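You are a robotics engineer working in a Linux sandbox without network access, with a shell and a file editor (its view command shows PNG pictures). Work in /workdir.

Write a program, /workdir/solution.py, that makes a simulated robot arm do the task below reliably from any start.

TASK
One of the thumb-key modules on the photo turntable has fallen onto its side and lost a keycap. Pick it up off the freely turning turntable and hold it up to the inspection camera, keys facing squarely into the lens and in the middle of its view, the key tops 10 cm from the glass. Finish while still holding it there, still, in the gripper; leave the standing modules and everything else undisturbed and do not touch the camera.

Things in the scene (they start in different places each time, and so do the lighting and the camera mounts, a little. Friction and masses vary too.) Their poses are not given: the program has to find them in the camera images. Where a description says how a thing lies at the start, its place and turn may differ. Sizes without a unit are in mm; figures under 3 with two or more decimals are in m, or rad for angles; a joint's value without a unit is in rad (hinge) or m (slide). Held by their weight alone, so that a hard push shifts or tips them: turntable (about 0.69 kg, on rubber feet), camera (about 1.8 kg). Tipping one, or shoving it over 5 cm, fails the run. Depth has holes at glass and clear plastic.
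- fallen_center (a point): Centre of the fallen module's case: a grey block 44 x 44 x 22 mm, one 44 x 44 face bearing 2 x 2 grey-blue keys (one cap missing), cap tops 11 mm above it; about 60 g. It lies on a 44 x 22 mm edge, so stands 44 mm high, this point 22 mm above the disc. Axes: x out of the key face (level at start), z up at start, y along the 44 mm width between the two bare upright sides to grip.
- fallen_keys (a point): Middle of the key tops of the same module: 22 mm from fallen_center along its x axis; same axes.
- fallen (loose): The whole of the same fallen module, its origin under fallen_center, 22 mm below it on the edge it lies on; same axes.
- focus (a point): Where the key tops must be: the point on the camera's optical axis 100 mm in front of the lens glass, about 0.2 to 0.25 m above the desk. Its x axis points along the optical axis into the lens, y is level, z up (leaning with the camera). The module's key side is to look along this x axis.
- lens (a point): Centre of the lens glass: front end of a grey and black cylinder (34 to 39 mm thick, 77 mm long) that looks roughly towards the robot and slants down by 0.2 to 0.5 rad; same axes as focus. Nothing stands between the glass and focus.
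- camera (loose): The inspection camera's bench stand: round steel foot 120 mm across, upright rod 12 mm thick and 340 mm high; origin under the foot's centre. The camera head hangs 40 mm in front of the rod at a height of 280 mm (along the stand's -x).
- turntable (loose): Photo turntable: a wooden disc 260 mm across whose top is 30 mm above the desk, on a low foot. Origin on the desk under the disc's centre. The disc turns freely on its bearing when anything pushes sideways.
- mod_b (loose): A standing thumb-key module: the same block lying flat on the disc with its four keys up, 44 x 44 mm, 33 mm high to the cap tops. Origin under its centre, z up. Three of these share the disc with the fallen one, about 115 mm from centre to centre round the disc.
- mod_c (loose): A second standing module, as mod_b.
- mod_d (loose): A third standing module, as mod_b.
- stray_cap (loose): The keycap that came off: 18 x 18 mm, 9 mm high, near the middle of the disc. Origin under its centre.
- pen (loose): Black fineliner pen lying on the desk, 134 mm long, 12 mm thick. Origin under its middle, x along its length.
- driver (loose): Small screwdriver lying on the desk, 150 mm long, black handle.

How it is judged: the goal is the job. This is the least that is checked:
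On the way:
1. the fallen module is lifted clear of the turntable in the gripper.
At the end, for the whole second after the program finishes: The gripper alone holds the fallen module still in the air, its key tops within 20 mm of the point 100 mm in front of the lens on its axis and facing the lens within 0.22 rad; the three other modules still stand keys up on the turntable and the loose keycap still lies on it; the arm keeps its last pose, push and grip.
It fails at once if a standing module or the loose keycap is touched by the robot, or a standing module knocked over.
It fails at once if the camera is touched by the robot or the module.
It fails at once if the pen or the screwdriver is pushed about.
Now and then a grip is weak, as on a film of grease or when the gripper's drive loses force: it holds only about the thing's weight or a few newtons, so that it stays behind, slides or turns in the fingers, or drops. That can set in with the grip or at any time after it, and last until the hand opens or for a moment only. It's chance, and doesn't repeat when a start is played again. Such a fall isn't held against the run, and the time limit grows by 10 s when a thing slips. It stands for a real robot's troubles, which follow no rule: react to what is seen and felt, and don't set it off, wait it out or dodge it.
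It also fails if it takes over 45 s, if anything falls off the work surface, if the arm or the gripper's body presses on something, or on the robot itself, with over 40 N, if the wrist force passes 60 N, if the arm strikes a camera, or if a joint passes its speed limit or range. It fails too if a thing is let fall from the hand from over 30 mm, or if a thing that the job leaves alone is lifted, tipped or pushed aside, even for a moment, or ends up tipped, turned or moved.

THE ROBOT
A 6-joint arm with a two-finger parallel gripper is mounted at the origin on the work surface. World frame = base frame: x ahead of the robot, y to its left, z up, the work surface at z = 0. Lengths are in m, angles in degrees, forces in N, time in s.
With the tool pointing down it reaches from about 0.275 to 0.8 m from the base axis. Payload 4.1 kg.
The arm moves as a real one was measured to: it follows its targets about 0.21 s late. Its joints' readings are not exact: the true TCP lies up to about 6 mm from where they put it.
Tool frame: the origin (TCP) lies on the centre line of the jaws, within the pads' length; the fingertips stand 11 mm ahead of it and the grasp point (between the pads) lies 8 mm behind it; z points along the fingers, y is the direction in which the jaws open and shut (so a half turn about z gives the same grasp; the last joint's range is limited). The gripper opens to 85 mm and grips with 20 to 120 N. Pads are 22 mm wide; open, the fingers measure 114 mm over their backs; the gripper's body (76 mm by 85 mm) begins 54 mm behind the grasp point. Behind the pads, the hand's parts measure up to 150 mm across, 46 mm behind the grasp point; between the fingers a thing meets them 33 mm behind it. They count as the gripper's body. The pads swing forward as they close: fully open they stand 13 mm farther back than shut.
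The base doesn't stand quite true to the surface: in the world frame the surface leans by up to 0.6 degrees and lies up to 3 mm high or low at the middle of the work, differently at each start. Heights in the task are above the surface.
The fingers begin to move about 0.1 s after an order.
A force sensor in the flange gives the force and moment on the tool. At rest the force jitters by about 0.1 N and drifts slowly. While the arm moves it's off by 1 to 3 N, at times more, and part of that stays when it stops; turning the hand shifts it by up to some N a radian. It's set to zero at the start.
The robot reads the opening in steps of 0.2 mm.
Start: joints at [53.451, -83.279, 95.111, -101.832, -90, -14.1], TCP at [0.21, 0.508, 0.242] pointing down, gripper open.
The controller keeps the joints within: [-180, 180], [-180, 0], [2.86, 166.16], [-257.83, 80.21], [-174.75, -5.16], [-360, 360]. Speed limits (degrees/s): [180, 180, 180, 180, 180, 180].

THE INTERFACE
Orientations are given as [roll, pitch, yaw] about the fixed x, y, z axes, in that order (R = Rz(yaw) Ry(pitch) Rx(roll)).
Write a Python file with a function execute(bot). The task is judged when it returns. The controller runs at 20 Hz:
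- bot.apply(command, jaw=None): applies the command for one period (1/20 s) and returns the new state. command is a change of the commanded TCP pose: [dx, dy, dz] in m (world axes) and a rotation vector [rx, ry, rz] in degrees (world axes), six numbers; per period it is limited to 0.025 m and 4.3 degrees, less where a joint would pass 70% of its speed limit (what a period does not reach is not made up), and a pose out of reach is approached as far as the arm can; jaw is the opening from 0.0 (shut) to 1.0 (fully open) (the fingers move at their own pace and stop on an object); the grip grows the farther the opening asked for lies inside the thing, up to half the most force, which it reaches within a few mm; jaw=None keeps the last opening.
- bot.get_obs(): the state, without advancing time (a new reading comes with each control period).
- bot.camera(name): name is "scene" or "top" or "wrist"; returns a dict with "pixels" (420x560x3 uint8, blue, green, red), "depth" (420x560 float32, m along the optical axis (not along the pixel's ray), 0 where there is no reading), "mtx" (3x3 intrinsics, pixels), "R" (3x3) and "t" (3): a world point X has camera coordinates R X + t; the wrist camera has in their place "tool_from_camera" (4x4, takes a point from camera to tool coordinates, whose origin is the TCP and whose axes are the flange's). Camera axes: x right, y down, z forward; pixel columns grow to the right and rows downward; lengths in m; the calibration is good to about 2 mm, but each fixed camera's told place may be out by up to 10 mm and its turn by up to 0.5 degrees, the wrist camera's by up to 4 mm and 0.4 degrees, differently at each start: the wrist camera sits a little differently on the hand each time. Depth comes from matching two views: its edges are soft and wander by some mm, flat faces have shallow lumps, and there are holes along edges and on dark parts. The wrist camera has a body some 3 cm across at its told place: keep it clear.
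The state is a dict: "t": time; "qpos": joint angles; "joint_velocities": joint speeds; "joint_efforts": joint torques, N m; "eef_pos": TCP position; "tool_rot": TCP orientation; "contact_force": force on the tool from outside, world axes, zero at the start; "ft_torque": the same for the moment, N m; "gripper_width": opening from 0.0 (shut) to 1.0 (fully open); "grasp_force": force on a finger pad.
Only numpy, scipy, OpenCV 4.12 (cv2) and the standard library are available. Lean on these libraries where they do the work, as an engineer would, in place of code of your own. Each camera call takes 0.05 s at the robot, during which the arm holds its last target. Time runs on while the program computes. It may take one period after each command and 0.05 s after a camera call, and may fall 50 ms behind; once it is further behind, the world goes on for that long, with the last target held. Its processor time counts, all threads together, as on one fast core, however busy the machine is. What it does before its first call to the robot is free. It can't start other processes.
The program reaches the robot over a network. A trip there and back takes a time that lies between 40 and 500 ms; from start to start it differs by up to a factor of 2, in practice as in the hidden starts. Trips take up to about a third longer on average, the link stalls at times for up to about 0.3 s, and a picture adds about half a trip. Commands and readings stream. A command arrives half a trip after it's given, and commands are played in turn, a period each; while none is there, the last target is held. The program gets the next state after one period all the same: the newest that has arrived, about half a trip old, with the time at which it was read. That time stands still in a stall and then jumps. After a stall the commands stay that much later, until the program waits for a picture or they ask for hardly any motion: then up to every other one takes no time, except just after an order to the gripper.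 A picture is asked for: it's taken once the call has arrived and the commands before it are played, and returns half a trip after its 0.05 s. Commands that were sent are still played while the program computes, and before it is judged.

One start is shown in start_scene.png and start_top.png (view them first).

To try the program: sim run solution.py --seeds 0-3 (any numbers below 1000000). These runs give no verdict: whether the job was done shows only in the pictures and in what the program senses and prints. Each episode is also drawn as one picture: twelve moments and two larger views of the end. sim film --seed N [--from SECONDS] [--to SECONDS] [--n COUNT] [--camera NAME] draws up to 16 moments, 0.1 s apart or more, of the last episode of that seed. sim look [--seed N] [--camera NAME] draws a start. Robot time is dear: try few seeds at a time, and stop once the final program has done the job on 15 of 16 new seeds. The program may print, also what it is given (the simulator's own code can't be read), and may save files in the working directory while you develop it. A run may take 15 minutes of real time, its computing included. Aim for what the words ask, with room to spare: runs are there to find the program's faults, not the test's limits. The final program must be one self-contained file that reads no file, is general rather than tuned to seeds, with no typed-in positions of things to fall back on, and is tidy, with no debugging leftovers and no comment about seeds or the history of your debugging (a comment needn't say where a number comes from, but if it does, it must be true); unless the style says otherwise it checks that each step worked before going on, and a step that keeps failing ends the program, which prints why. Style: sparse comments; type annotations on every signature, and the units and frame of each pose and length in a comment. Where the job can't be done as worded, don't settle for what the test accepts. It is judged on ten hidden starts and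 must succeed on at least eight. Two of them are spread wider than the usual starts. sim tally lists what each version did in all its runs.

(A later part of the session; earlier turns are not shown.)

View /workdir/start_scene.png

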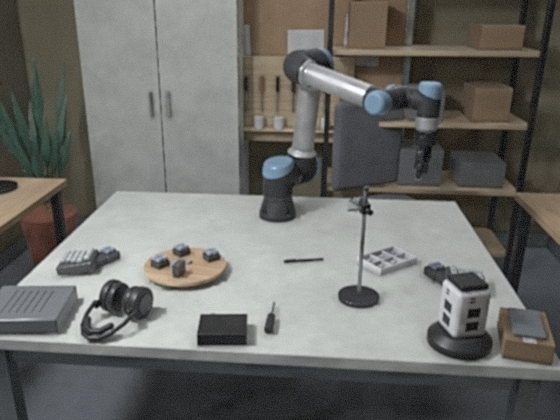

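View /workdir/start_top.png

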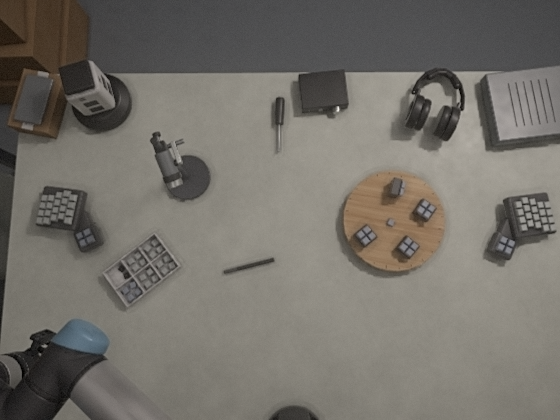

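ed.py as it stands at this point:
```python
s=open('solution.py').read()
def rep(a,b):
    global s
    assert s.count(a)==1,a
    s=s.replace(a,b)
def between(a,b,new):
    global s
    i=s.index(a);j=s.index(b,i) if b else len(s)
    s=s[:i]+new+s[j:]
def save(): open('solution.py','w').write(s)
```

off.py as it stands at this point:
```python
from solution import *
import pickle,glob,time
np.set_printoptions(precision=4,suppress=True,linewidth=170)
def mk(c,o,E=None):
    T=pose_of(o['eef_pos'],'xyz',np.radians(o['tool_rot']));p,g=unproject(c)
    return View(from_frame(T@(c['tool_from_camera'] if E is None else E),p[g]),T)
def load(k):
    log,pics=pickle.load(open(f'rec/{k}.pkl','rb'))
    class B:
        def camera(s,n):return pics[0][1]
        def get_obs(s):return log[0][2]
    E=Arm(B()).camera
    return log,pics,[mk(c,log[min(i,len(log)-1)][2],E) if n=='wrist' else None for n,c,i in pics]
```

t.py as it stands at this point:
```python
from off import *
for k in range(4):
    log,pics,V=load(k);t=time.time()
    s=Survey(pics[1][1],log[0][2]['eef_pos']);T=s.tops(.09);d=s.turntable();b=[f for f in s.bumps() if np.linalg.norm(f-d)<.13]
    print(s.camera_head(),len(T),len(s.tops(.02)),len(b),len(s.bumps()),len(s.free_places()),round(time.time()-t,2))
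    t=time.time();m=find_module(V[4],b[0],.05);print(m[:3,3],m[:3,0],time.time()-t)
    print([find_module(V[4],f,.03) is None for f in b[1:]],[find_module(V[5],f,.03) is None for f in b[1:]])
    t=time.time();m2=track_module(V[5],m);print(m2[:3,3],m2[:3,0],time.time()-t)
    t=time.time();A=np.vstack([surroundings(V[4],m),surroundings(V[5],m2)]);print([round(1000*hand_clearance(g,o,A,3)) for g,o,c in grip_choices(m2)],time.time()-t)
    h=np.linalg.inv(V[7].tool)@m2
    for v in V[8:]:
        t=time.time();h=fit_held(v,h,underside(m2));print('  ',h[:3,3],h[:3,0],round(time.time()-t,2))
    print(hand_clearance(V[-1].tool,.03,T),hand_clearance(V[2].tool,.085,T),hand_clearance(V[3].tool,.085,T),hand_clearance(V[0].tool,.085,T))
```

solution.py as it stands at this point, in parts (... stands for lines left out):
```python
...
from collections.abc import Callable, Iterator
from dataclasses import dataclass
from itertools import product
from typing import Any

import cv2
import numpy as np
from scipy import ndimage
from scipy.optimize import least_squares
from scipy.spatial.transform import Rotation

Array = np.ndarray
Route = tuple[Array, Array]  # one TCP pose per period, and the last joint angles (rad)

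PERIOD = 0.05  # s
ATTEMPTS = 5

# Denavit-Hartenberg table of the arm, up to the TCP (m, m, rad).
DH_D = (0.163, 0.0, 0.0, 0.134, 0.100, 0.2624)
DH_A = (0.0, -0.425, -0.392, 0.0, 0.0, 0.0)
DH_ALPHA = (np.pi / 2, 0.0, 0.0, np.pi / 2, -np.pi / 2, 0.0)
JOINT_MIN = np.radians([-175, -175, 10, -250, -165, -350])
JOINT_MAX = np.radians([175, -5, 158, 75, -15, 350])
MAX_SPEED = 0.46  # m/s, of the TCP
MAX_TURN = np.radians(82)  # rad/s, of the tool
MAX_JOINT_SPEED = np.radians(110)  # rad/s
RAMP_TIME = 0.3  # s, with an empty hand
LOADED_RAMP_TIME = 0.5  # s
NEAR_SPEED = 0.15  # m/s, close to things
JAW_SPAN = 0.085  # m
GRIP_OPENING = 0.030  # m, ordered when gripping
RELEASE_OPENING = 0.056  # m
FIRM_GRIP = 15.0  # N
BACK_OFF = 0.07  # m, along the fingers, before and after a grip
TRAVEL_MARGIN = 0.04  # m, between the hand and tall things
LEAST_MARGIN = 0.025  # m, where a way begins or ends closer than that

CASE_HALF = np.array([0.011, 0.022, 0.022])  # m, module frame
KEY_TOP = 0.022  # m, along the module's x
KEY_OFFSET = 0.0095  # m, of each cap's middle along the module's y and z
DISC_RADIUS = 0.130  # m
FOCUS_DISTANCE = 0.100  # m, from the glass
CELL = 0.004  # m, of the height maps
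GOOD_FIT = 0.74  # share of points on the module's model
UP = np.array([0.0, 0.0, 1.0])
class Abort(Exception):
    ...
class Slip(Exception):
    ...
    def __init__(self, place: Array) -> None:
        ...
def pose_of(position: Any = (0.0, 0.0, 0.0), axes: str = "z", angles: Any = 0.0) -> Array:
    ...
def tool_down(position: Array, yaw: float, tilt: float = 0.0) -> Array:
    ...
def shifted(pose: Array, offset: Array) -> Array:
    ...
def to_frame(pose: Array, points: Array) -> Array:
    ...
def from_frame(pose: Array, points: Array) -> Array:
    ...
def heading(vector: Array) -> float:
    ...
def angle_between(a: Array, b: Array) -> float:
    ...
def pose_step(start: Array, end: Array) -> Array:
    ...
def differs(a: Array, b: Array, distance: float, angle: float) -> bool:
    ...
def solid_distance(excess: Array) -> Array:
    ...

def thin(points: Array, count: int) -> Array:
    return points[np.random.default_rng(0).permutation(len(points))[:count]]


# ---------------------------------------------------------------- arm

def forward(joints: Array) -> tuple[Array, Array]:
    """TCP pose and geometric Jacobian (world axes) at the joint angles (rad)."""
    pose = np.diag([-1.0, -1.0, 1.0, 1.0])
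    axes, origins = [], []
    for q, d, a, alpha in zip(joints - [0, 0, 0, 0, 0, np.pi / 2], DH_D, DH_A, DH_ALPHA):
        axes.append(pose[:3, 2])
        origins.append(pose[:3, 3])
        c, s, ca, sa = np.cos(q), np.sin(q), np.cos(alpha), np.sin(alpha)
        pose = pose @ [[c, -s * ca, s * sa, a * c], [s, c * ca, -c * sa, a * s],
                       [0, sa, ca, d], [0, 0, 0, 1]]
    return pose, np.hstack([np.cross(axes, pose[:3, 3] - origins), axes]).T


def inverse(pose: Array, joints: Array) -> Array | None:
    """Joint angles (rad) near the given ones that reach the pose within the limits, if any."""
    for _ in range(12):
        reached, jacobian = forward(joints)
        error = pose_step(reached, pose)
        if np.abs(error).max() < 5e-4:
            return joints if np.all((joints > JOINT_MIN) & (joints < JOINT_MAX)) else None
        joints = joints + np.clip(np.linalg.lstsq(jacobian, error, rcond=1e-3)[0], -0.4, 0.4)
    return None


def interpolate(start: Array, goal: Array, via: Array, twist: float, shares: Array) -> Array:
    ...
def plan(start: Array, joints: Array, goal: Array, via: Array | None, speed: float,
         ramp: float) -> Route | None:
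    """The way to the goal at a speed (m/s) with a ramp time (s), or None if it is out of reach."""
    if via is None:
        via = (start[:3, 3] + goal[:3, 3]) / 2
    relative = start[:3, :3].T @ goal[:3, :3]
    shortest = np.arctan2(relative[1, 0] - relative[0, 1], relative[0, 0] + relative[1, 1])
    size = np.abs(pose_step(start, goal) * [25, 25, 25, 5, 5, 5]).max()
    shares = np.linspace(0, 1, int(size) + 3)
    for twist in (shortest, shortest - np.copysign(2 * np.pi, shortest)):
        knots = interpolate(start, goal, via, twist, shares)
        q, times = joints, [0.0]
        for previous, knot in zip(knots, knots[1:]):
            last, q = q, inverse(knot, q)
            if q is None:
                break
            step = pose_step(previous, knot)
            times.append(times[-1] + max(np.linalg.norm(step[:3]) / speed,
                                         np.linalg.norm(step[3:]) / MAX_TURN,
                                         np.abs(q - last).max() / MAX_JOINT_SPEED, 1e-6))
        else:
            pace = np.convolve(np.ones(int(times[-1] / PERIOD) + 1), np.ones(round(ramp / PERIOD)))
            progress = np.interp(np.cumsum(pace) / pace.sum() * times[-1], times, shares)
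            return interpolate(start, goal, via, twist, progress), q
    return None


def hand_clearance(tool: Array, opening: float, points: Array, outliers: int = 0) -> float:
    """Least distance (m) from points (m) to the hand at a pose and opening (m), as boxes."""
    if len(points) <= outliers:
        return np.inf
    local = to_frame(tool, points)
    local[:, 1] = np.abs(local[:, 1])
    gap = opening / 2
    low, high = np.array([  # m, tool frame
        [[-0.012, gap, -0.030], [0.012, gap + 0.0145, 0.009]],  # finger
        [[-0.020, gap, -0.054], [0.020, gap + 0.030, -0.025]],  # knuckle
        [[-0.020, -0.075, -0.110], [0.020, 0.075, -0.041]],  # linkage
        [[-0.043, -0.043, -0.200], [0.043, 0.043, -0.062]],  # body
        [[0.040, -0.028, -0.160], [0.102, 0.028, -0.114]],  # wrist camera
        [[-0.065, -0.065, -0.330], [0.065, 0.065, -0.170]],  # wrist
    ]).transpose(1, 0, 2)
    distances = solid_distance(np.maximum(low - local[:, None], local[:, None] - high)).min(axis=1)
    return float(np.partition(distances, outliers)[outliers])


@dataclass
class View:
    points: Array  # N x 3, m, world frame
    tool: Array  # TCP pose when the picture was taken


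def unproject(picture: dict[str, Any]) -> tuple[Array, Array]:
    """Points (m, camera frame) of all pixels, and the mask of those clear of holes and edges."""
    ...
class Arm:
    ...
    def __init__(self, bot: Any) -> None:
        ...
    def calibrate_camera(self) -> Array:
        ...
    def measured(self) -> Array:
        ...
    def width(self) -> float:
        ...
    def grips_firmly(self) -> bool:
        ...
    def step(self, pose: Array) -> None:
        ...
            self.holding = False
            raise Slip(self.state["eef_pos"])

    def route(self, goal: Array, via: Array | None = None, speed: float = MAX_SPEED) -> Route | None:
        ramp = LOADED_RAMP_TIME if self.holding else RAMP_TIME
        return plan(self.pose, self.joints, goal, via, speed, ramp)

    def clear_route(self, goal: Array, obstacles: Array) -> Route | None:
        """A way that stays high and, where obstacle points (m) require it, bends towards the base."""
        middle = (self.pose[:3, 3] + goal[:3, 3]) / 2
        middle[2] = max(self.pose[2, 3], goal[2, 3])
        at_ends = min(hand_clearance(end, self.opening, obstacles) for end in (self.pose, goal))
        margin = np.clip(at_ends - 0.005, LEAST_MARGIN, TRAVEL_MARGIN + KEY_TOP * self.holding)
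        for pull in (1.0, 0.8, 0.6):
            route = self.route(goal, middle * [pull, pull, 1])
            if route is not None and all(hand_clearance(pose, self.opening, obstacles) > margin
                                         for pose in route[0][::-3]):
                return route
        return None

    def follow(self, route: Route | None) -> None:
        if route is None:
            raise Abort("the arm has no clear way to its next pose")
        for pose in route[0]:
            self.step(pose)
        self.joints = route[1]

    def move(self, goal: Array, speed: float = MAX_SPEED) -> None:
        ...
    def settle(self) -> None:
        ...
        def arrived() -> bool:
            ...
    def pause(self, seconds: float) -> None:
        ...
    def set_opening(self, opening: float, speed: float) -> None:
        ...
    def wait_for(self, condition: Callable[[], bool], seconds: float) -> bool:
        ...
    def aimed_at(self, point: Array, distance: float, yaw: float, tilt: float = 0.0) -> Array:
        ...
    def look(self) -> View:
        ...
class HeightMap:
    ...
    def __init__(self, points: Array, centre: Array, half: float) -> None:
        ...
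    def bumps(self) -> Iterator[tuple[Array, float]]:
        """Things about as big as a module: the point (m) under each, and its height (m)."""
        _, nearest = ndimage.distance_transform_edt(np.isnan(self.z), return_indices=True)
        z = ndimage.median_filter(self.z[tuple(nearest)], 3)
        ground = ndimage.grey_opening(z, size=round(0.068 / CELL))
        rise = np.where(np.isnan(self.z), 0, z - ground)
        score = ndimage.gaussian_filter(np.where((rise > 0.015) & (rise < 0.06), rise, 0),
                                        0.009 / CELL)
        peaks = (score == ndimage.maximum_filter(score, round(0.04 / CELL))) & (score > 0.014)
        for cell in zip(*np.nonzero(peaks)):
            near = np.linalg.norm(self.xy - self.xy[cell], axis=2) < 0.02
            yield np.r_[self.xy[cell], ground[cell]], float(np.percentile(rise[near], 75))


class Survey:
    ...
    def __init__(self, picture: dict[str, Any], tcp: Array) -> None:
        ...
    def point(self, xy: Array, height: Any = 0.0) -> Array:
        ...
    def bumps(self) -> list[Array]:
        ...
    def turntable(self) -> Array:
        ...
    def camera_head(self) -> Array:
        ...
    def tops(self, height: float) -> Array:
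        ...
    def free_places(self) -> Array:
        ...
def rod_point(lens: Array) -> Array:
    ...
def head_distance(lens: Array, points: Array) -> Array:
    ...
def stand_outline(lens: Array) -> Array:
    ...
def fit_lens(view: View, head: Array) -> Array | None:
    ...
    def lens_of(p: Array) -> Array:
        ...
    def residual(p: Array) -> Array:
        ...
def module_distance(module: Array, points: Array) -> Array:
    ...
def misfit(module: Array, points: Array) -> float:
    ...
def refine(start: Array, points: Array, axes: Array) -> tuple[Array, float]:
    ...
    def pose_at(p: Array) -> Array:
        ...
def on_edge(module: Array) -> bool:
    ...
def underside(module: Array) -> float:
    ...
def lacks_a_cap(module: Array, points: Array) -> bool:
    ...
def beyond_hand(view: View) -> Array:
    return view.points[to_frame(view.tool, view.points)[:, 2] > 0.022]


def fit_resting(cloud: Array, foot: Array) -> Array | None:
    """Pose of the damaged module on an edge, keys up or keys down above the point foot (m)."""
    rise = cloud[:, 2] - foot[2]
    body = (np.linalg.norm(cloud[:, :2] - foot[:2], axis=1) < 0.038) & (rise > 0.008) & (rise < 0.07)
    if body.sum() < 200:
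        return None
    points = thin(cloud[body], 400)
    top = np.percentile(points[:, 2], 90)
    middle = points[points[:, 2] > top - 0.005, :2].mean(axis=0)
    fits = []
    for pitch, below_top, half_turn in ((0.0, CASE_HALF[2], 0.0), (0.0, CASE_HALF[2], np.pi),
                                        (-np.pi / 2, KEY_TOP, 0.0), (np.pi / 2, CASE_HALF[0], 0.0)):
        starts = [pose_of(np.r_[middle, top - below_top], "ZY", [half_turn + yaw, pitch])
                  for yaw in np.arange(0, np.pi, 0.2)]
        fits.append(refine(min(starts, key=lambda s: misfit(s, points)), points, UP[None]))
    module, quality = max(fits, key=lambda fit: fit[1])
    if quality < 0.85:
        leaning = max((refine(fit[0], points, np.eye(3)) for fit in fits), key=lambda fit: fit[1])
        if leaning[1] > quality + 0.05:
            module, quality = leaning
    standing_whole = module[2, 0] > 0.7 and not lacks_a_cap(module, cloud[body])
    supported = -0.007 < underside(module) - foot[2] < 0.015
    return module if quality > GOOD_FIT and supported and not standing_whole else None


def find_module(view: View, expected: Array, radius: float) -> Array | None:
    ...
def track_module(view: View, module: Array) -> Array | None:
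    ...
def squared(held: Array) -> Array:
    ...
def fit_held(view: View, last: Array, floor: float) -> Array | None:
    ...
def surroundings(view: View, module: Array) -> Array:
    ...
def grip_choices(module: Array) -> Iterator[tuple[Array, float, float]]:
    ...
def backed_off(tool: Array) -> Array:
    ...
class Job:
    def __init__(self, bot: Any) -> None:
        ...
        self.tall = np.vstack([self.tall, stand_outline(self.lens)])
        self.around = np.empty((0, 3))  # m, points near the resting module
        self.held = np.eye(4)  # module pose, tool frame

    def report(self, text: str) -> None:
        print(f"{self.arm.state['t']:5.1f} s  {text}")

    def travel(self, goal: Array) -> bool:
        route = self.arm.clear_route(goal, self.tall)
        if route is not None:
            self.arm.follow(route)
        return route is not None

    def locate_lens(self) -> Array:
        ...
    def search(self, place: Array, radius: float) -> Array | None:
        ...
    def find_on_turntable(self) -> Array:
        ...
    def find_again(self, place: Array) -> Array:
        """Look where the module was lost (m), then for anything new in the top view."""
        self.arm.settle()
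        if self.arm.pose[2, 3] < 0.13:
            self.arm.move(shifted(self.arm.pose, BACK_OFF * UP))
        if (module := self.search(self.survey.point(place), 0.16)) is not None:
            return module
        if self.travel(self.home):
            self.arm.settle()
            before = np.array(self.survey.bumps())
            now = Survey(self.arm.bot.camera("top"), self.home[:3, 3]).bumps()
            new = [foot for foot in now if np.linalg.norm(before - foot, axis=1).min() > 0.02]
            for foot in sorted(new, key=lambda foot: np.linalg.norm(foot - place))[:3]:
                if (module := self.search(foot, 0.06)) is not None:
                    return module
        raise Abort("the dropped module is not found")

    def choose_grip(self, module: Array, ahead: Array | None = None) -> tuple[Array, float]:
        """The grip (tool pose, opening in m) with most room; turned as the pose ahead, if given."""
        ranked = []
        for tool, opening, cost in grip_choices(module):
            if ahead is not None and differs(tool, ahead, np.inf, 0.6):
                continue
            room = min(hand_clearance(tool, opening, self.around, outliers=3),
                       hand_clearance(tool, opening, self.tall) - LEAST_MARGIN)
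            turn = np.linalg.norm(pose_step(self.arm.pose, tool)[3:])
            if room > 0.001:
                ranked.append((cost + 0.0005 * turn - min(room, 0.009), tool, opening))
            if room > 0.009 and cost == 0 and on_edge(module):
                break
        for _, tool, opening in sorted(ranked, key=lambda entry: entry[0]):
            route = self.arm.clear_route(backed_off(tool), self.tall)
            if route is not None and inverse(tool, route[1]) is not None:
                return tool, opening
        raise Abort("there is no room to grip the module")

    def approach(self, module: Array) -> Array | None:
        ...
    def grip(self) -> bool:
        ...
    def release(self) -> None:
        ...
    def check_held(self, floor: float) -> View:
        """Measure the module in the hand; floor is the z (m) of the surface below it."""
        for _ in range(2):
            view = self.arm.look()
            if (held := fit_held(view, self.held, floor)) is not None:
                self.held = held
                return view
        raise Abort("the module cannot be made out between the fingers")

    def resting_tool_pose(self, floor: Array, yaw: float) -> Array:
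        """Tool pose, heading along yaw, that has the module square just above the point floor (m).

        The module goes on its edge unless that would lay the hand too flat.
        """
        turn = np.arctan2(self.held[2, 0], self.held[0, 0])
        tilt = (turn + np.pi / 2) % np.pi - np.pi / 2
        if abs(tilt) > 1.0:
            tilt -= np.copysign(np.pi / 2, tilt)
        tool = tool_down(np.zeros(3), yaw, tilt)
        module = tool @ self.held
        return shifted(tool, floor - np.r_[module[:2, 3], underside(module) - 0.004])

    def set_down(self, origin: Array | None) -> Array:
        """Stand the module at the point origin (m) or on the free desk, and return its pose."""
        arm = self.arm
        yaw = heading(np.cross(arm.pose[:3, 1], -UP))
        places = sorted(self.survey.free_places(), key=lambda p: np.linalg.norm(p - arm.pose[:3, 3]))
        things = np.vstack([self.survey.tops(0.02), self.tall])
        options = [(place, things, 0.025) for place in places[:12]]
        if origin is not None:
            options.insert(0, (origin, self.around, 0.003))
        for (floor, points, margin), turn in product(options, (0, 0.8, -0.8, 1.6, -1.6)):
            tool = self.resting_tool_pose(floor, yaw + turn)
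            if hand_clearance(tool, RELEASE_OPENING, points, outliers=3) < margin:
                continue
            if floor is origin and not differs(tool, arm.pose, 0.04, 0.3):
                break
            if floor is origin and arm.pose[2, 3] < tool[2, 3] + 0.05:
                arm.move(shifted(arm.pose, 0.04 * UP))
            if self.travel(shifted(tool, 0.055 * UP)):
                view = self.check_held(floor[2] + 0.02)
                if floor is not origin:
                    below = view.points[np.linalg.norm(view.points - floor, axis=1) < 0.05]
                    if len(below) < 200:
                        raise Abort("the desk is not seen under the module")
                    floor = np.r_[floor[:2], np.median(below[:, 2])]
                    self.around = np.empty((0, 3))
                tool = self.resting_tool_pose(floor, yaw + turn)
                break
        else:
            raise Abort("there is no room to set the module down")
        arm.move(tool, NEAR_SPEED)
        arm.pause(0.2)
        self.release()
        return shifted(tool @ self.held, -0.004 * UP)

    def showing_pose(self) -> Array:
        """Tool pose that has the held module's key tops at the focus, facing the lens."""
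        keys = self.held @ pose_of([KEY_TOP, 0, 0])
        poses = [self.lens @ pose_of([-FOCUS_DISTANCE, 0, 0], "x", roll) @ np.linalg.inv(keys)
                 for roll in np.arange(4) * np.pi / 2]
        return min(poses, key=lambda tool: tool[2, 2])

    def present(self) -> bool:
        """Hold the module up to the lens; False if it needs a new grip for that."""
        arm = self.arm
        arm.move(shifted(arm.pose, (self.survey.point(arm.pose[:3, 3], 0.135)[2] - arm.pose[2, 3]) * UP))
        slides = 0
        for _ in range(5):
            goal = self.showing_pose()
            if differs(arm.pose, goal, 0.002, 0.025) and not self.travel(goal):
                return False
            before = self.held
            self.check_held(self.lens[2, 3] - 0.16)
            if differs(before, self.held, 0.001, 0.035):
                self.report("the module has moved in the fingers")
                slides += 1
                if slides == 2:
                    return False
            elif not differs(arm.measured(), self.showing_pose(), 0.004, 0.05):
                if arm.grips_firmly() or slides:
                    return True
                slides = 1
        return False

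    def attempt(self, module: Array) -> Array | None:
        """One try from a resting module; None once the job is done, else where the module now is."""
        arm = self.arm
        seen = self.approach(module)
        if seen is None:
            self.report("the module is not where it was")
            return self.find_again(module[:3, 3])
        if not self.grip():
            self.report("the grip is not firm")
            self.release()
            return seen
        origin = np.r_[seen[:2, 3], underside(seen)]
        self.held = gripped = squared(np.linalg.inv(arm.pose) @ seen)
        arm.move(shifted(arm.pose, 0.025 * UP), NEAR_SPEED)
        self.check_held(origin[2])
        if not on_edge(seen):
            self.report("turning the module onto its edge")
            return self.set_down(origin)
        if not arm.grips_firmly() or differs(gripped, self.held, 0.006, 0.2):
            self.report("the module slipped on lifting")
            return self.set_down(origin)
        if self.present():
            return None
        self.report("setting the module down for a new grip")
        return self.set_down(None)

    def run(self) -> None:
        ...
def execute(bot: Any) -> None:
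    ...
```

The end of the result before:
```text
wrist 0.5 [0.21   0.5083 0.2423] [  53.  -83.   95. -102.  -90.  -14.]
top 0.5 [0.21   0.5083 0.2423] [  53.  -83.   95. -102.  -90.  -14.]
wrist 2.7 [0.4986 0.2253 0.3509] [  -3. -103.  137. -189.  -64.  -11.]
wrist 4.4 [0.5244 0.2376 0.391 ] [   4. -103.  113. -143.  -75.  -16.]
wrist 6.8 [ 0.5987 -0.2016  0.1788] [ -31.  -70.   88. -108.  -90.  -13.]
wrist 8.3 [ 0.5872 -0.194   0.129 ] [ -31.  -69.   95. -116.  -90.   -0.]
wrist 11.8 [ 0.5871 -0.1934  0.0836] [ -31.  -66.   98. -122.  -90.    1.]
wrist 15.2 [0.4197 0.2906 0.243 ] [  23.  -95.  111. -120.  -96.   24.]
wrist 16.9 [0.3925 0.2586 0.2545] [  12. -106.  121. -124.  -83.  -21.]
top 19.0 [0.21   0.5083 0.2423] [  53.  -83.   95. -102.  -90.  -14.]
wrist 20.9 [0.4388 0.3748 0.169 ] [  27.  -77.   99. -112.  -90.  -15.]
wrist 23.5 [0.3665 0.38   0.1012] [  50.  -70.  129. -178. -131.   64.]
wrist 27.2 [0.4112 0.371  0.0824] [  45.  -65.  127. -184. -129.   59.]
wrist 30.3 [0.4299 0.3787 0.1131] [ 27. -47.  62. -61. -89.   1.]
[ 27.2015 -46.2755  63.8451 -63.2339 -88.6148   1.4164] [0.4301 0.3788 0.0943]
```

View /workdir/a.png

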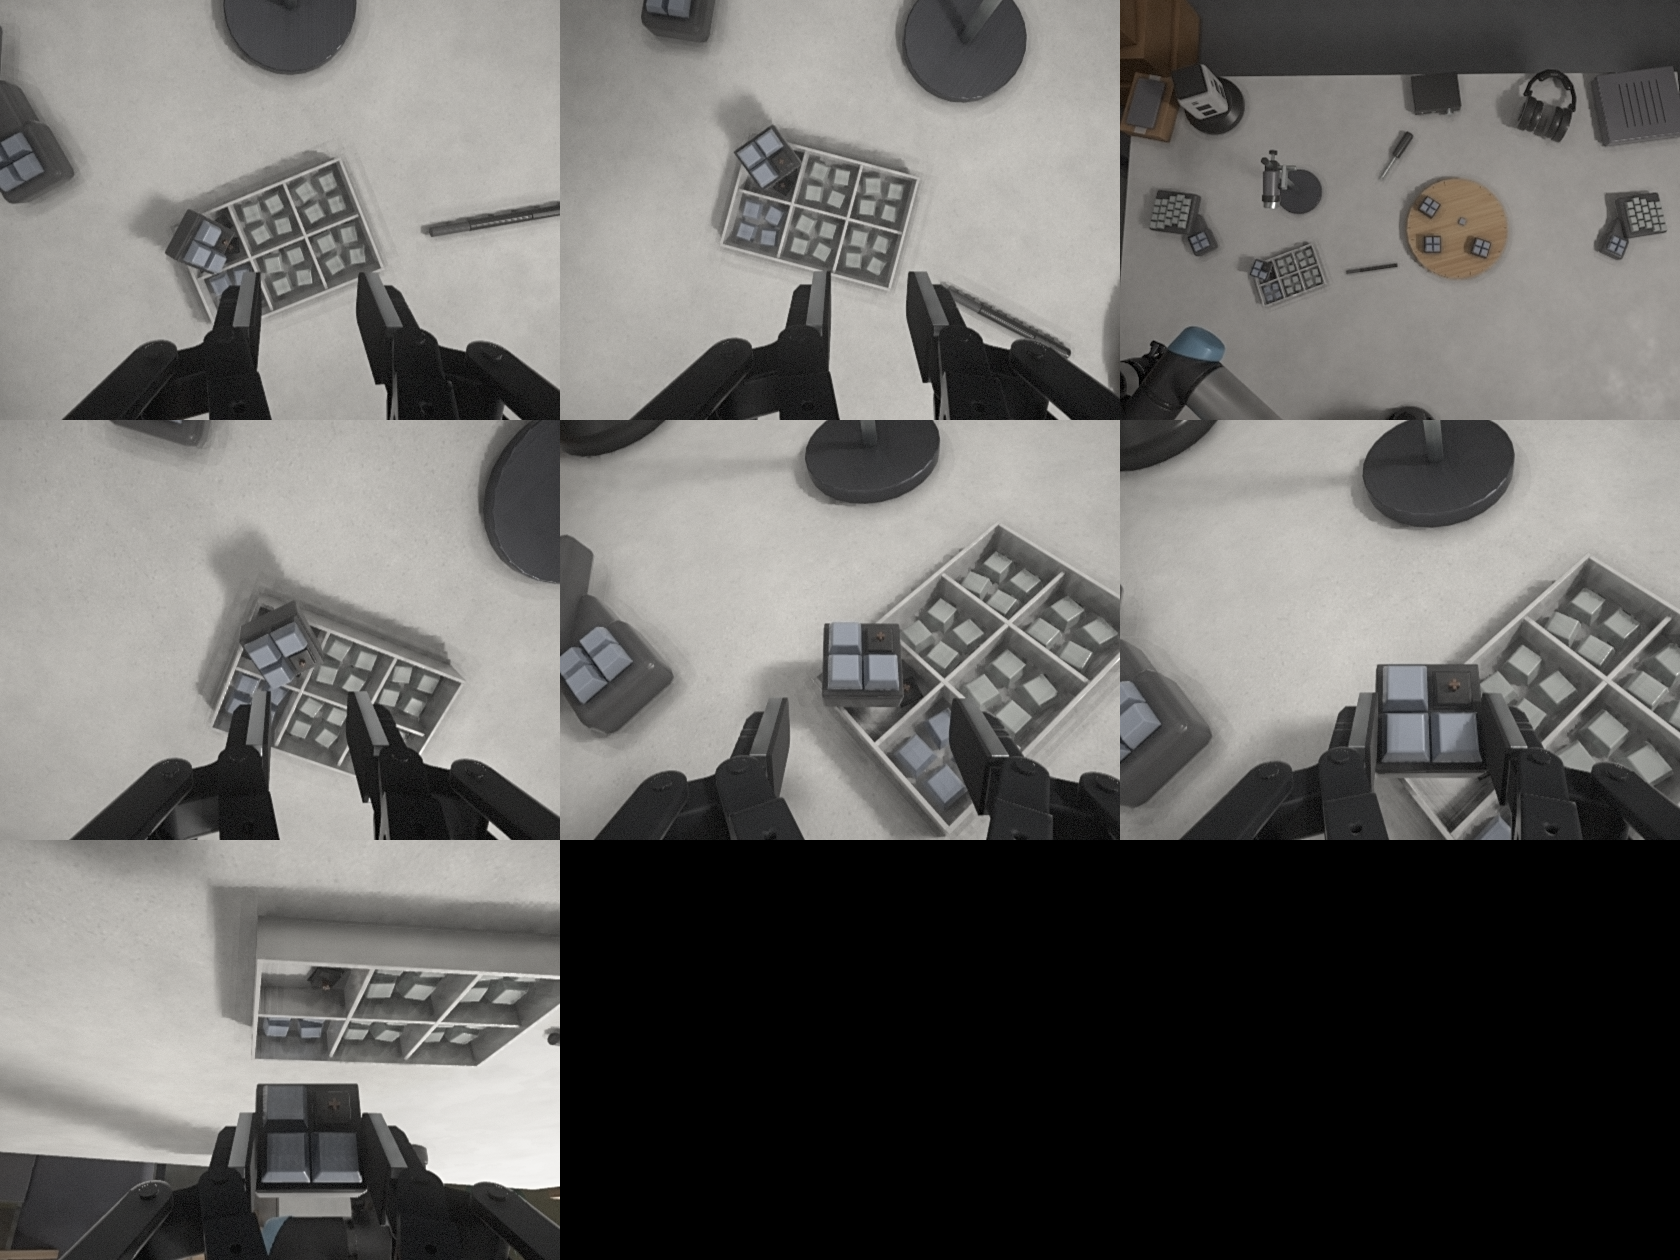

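```bash
cd /workdir; python - <<'E'
from ed import *
rep("Route = tuple[Array, Array]  # one TCP pose per period, and the last joint angles (rad)","Route = tuple[Array, Array]  # TCP poses and joint angles (rad), one of each per period")
between("def forward","def inverse",'''def forward(joints: Array) -> tuple[Array, Array, Array]:
    """TCP pose, and each joint's axis and origin (m), at the joint angles (rad)."""
    pose = np.diag([-1.0, -1.0, 1.0, 1.0])
    axes, origins = [], []
    for q, d, a, alpha in zip(joints - [0, 0, 0, 0, 0, np.pi / 2], DH_D, DH_A, DH_ALPHA):
        axes.append(pose[:3, 2])
        origins.append(pose[:3, 3])
        c, s, ca, sa = np.cos(q), np.sin(q), np.cos(alpha), np.sin(alpha)
        pose = pose @ [[c, -s * ca, s * sa, a * c], [s, c * ca, -c * sa, a * s],
                       [0, sa, ca, d], [0, 0, 0, 1]]
    return pose, np.array(axes), np.array(origins)


''')
rep("reached, jacobian = forward(joints)","reached, axes, origins = forward(joints)")
rep("        joints = joints + np.clip(np.linalg","        jacobian = np.hstack([np.cross(axes, reached[:3, 3] - origins), axes]).T\n        joints = joints + np.clip(np.linalg")
between("        q, times = joints","def hand_clearance",'''        path, times = [joints], [0.0]
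        for previous, knot in zip(knots, knots[1:]):
            if (q := inverse(knot, path[-1])) is None:
                break
            step = pose_step(previous, knot)
            times.append(times[-1] + max(np.linalg.norm(step[:3]) / speed,
                                         np.linalg.norm(step[3:]) / MAX_TURN,
                                         np.abs(q - path[-1]).max() / MAX_JOINT_SPEED, 1e-6))
            path.append(q)
        else:
            pace = np.convolve(np.ones(int(times[-1] / PERIOD) + 1), np.ones(round(ramp / PERIOD)))
            progress = np.interp(np.cumsum(pace) / pace.sum() * times[-1], times, shares)
            return (interpolate(start, goal, via, twist, progress),
                    make_interp_spline(shares, path, k=1)(progress))
    return None


''')
rep("from scipy.optimize","from scipy.interpolate import make_interp_spline\nfrom scipy.optimize")
rep("from scipy.spatial.transform","from scipy.spatial.distance import cdist\nfrom scipy.spatial.transform")
rep("""@dataclass
class View""",'''def robot_clearance(joints: Array, opening: float, points: Array) -> float:
    """Least distance (m) from points (m) to the hand, wrist and forearm, at an opening (m)."""
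    tool, axes, origins = forward(joints)
    links = [np.linspace(origins[2], origins[3], 12)]
    links += [np.linspace(origins[i] - 0.03 * axes[i], origins[i + 1], 6) for i in (3, 4)]
    return min(cdist(np.vstack(links), points).min() - LINK_RADIUS,
               hand_clearance(tool, opening, points))


@dataclass
class View''')
rep("MAX_SPEED = ","LINK_RADIUS = 0.06  # m\nMAX_SPEED = ")
between("    def clear_route","    def follow",'''    def clear_route(self, goal: Array, obstacles: Array, then: Array | None = None) -> Route | None:
        """A high way round obstacle points (m), from whose end the pose then is clear too."""
        def room(joints: Array | None) -> float:
            return -np.inf if joints is None else robot_clearance(joints, self.opening, obstacles)

        middle = (self.pose[:3, 3] + goal[:3, 3]) / 2
        middle[2] = max(self.pose[2, 3], goal[2, 3])
        for pull in (1.0, 0.8, 0.6):
            if (route := self.route(goal, middle * [pull, pull, 1])) is None:
                continue
            path = route[1]
            at_end = room(path[-1])
            if at_end < LEAST_MARGIN or (then is not None and room(inverse(then, path[-1])) < LEAST_MARGIN):
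                return None
            margin = min(TRAVEL_MARGIN + KEY_TOP * self.holding, at_end - 0.005, room(path[0]) - 0.005)
            if all(room(joints) > margin for joints in path[::3]):
                return route
        return None

''')
rep("LEAST_MARGIN = 0.025  # m, where a way begins or ends closer than that","LEAST_MARGIN = 0.025  # m, where a way has to end closer than that")
rep("between the hand and tall","between the robot and tall")
rep("self.joints = route[1]\n","self.joints = route[1][-1]\n")
rep("""    def travel(self, goal: Array) -> bool:
        route = self.arm.clear_route(goal, self.tall)""","""    def travel(self, goal: Array, then: Array | None = None) -> bool:
        route = self.arm.clear_route(goal, self.tall, then)""")
rep("""            route = self.arm.clear_route(backed_off(tool), self.tall)
            if route is not None and inverse(tool, route[1]) is not None:
""","""            if self.arm.clear_route(backed_off(tool), self.tall, tool) is not None:
""")
rep("""            room = min(hand_clearance(tool, opening, self.around, outliers=3),
                       hand_clearance(tool, opening, self.tall) - LEAST_MARGIN)
""","""            room = hand_clearance(tool, opening, self.around, outliers=3)
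""")
rep("(rise > 0.015) & (rise < 0.06)","(rise > 0.015) & (rise < 0.075)")
between("    body = (np.linalg.norm(cloud","    middle = points",'''    body = (np.linalg.norm(cloud[:, :2] - foot[:2], axis=1) < 0.038) & (rise > 0.008) & (rise < 0.08)
    if body.sum() < 200:
        return None
    top = np.percentile(cloud[body, 2], 90)
    body &= cloud[:, 2] > top - 0.027
    points = thin(cloud[body], 400)
''')
rep("foot[2] < 0.015\n","foot[2] < 0.028\n")
rep("""                return view
        raise Abort("the module cannot""","""                return view
            self.arm.pause(0.3)
        if not self.arm.grips_firmly():
            self.arm.holding = False
            raise Slip(self.arm.pose[:3, 3])
        raise Abort("the module cannot""")
between("    def set_down","    def showing_pose",'''    def put(self, floor: Array) -> Array:
        """Lower the module onto the point floor (m), let go of it and return its pose."""
        tool = self.resting_tool_pose(floor, self.hand_yaw())
        self.arm.move(tool, NEAR_SPEED)
        self.arm.pause(0.2)
        self.release()
        return shifted(tool @ self.held, -RELEASE_HEIGHT * UP)

    def put_on_desk(self) -> Array:
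        """Stand the module on a bare part of the desk and return its pose."""
        self.rise()
        things, here = self.survey.tops(0.02), self.arm.pose[:3, 3]
        options = sorted(product(self.survey.free_places(), (0, 0.8, -0.8, 1.6, -1.6)),
                         key=lambda option: np.linalg.norm(option[0] - here) + 0.1 * abs(option[1]))
        for floor, turn in options[:80]:
            tool = self.resting_tool_pose(floor, self.hand_yaw() + turn)
            regrip = tool_down(floor + CASE_HALF[2] * UP, heading((tool @ self.held)[:, 0]))
            if (hand_clearance(tool, RELEASE_OPENING, things) < LEAST_MARGIN
                    or hand_clearance(regrip, JAW_SPAN, self.tall) < 0.08
                    or not self.travel(shifted(tool, 0.055 * UP), tool)):
                continue
            points = self.check_held(floor[2] + 0.02).points
            below = points[np.linalg.norm(points - floor, axis=1) < 0.05]
            if len(below) < 200:
                raise Abort("the desk is not seen under the module")
            self.around = np.empty((0, 3))
            return self.put(np.r_[floor[:2], np.median(below[:, 2])])
        raise Abort("there is no room to set the module down")

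''')
rep("""    def resting_tool_pose""",'''    def hand_yaw(self) -> float:
        return heading(np.cross(UP, self.arm.pose[:3, 1]))

    def rise(self) -> None:
        """Go straight up to carrying height, if below it."""
        lack = self.survey.point(self.arm.pose[:3, 3], CARRY_HEIGHT)[2] - self.arm.pose[2, 3]
        if lack > 0:
            self.arm.move(shifted(self.arm.pose, lack * UP))

    def resting_tool_pose''')
rep("underside(module) - 0.004])","underside(module) - RELEASE_HEIGHT])")
rep("TRAVEL_MARGIN = ","RELEASE_HEIGHT = 0.004  # m, of the module above its support\nCARRY_HEIGHT = 0.135  # m, least of the TCP above the desk\nTRAVEL_MARGIN = ")
rep("        arm.move(shifted(arm.pose, (self.survey.point(arm.pose[:3, 3], 0.135)[2] - arm.pose[2, 3]) * UP))\n","        self.rise()\n")
rep("""        if self.arm.pose[2, 3] < 0.13:
            self.arm.move(shifted(self.arm.pose, BACK_OFF * UP))
""","        self.rise()\n")
rep("""edge")
            return self.set_down(origin)""","""edge")
            return self.put_on_desk()""")
rep("return self.set_down(origin)","return self.put(origin)")
rep("self.set_down(None)","self.put_on_desk()")
save()
E
cat > t.py <<'E'
from off import *
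log,pics,V=load(16932015)
for i in(7,8,10,11):
    m=find_module(V[i],np.array([.42,.3,0]),.16);print(None if m is None else (m[:3,3],m[:3,0]))
s=Survey(pics[1][1],log[0][2]['eef_pos']);L=fit_lens(V[2],s.camera_head());T=np.vstack([s.tops(.09),stand_outline(L)])
print([round(robot_clearance(np.radians(o['qpos']),.03,T),3) for c,j,o in log[::10]+log[-1:]])
print(np.cross(UP,tool_down(np.zeros(3),.5,.7)[:3,1]))
for k in range(4):
    log,pics,V=load(k);t=time.time()
    s=Survey(pics[1][1],log[0][2]['eef_pos']);d=s.turntable();b=[f for f in s.bumps() if np.linalg.norm(f-d)<.13]
    m=find_module(V[4],b[0],.05);print(m[:3,3],m[:3,0])
    print([find_module(V[4],f,.03) is None for f in b[1:]],[find_module(V[5],f,.03) is None for f in b[1:]])
E
python t.py
```

```text
None
(array([0.4188, 0.3708, 0.0444]), array([-0.0785, -0.1962,  0.9774]))
(array([0.4191, 0.3714, 0.0444]), array([-0.097 , -0.1571,  0.9828]))
(array([0.4161, 0.372 , 0.0434]), array([-0.1036, -0.1634,  0.9811]))
[np.float64(0.27), 0.276, 0.139, 0.064, 0.063, 0.07, 0.087, 0.087, 0.111, 0.24, 0.251, 0.241, 0.232, 0.214, 0.209, 0.186, 0.174, 0.173, 0.174, 0.184, 0.186, 0.209, 0.267, 0.207, 0.089, 0.089, 0.09, 0.099, 0.11, 0.11, 0.139, np.float64(0.267), np.float64(0.27), np.float64(0.243), 0.076, 0.043, 0.051, 0.102, 0.152, 0.202, 0.203, 0.199, 0.174, 0.17, 0.17, 0.168, 0.165, 0.161, 0.153, 0.104, np.float64(0.06), np.float64(-0.015), np.float64(-0.032), np.float64(-0.038), np.float64(-0.045)]
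[ 0.8776  0.4794 -0.    ]
[ 0.5094 -0.353   0.053 ] [0.7473 0.6645 0.    ]
[True, True, True] [True, True, True]
[ 0.5458 -0.2086  0.0593] [-0.7831  0.6219  0.    ]
[True, True, True] [True, True, True]
[ 0.5545 -0.209   0.0574] [-0.7131  0.7011  0.    ]
[True, True, True] [True, True, True]
[ 0.5956 -0.2121  0.0565] [-0.9648 -0.2631  0.    ]
[True, True, True] [True, True, True]
```

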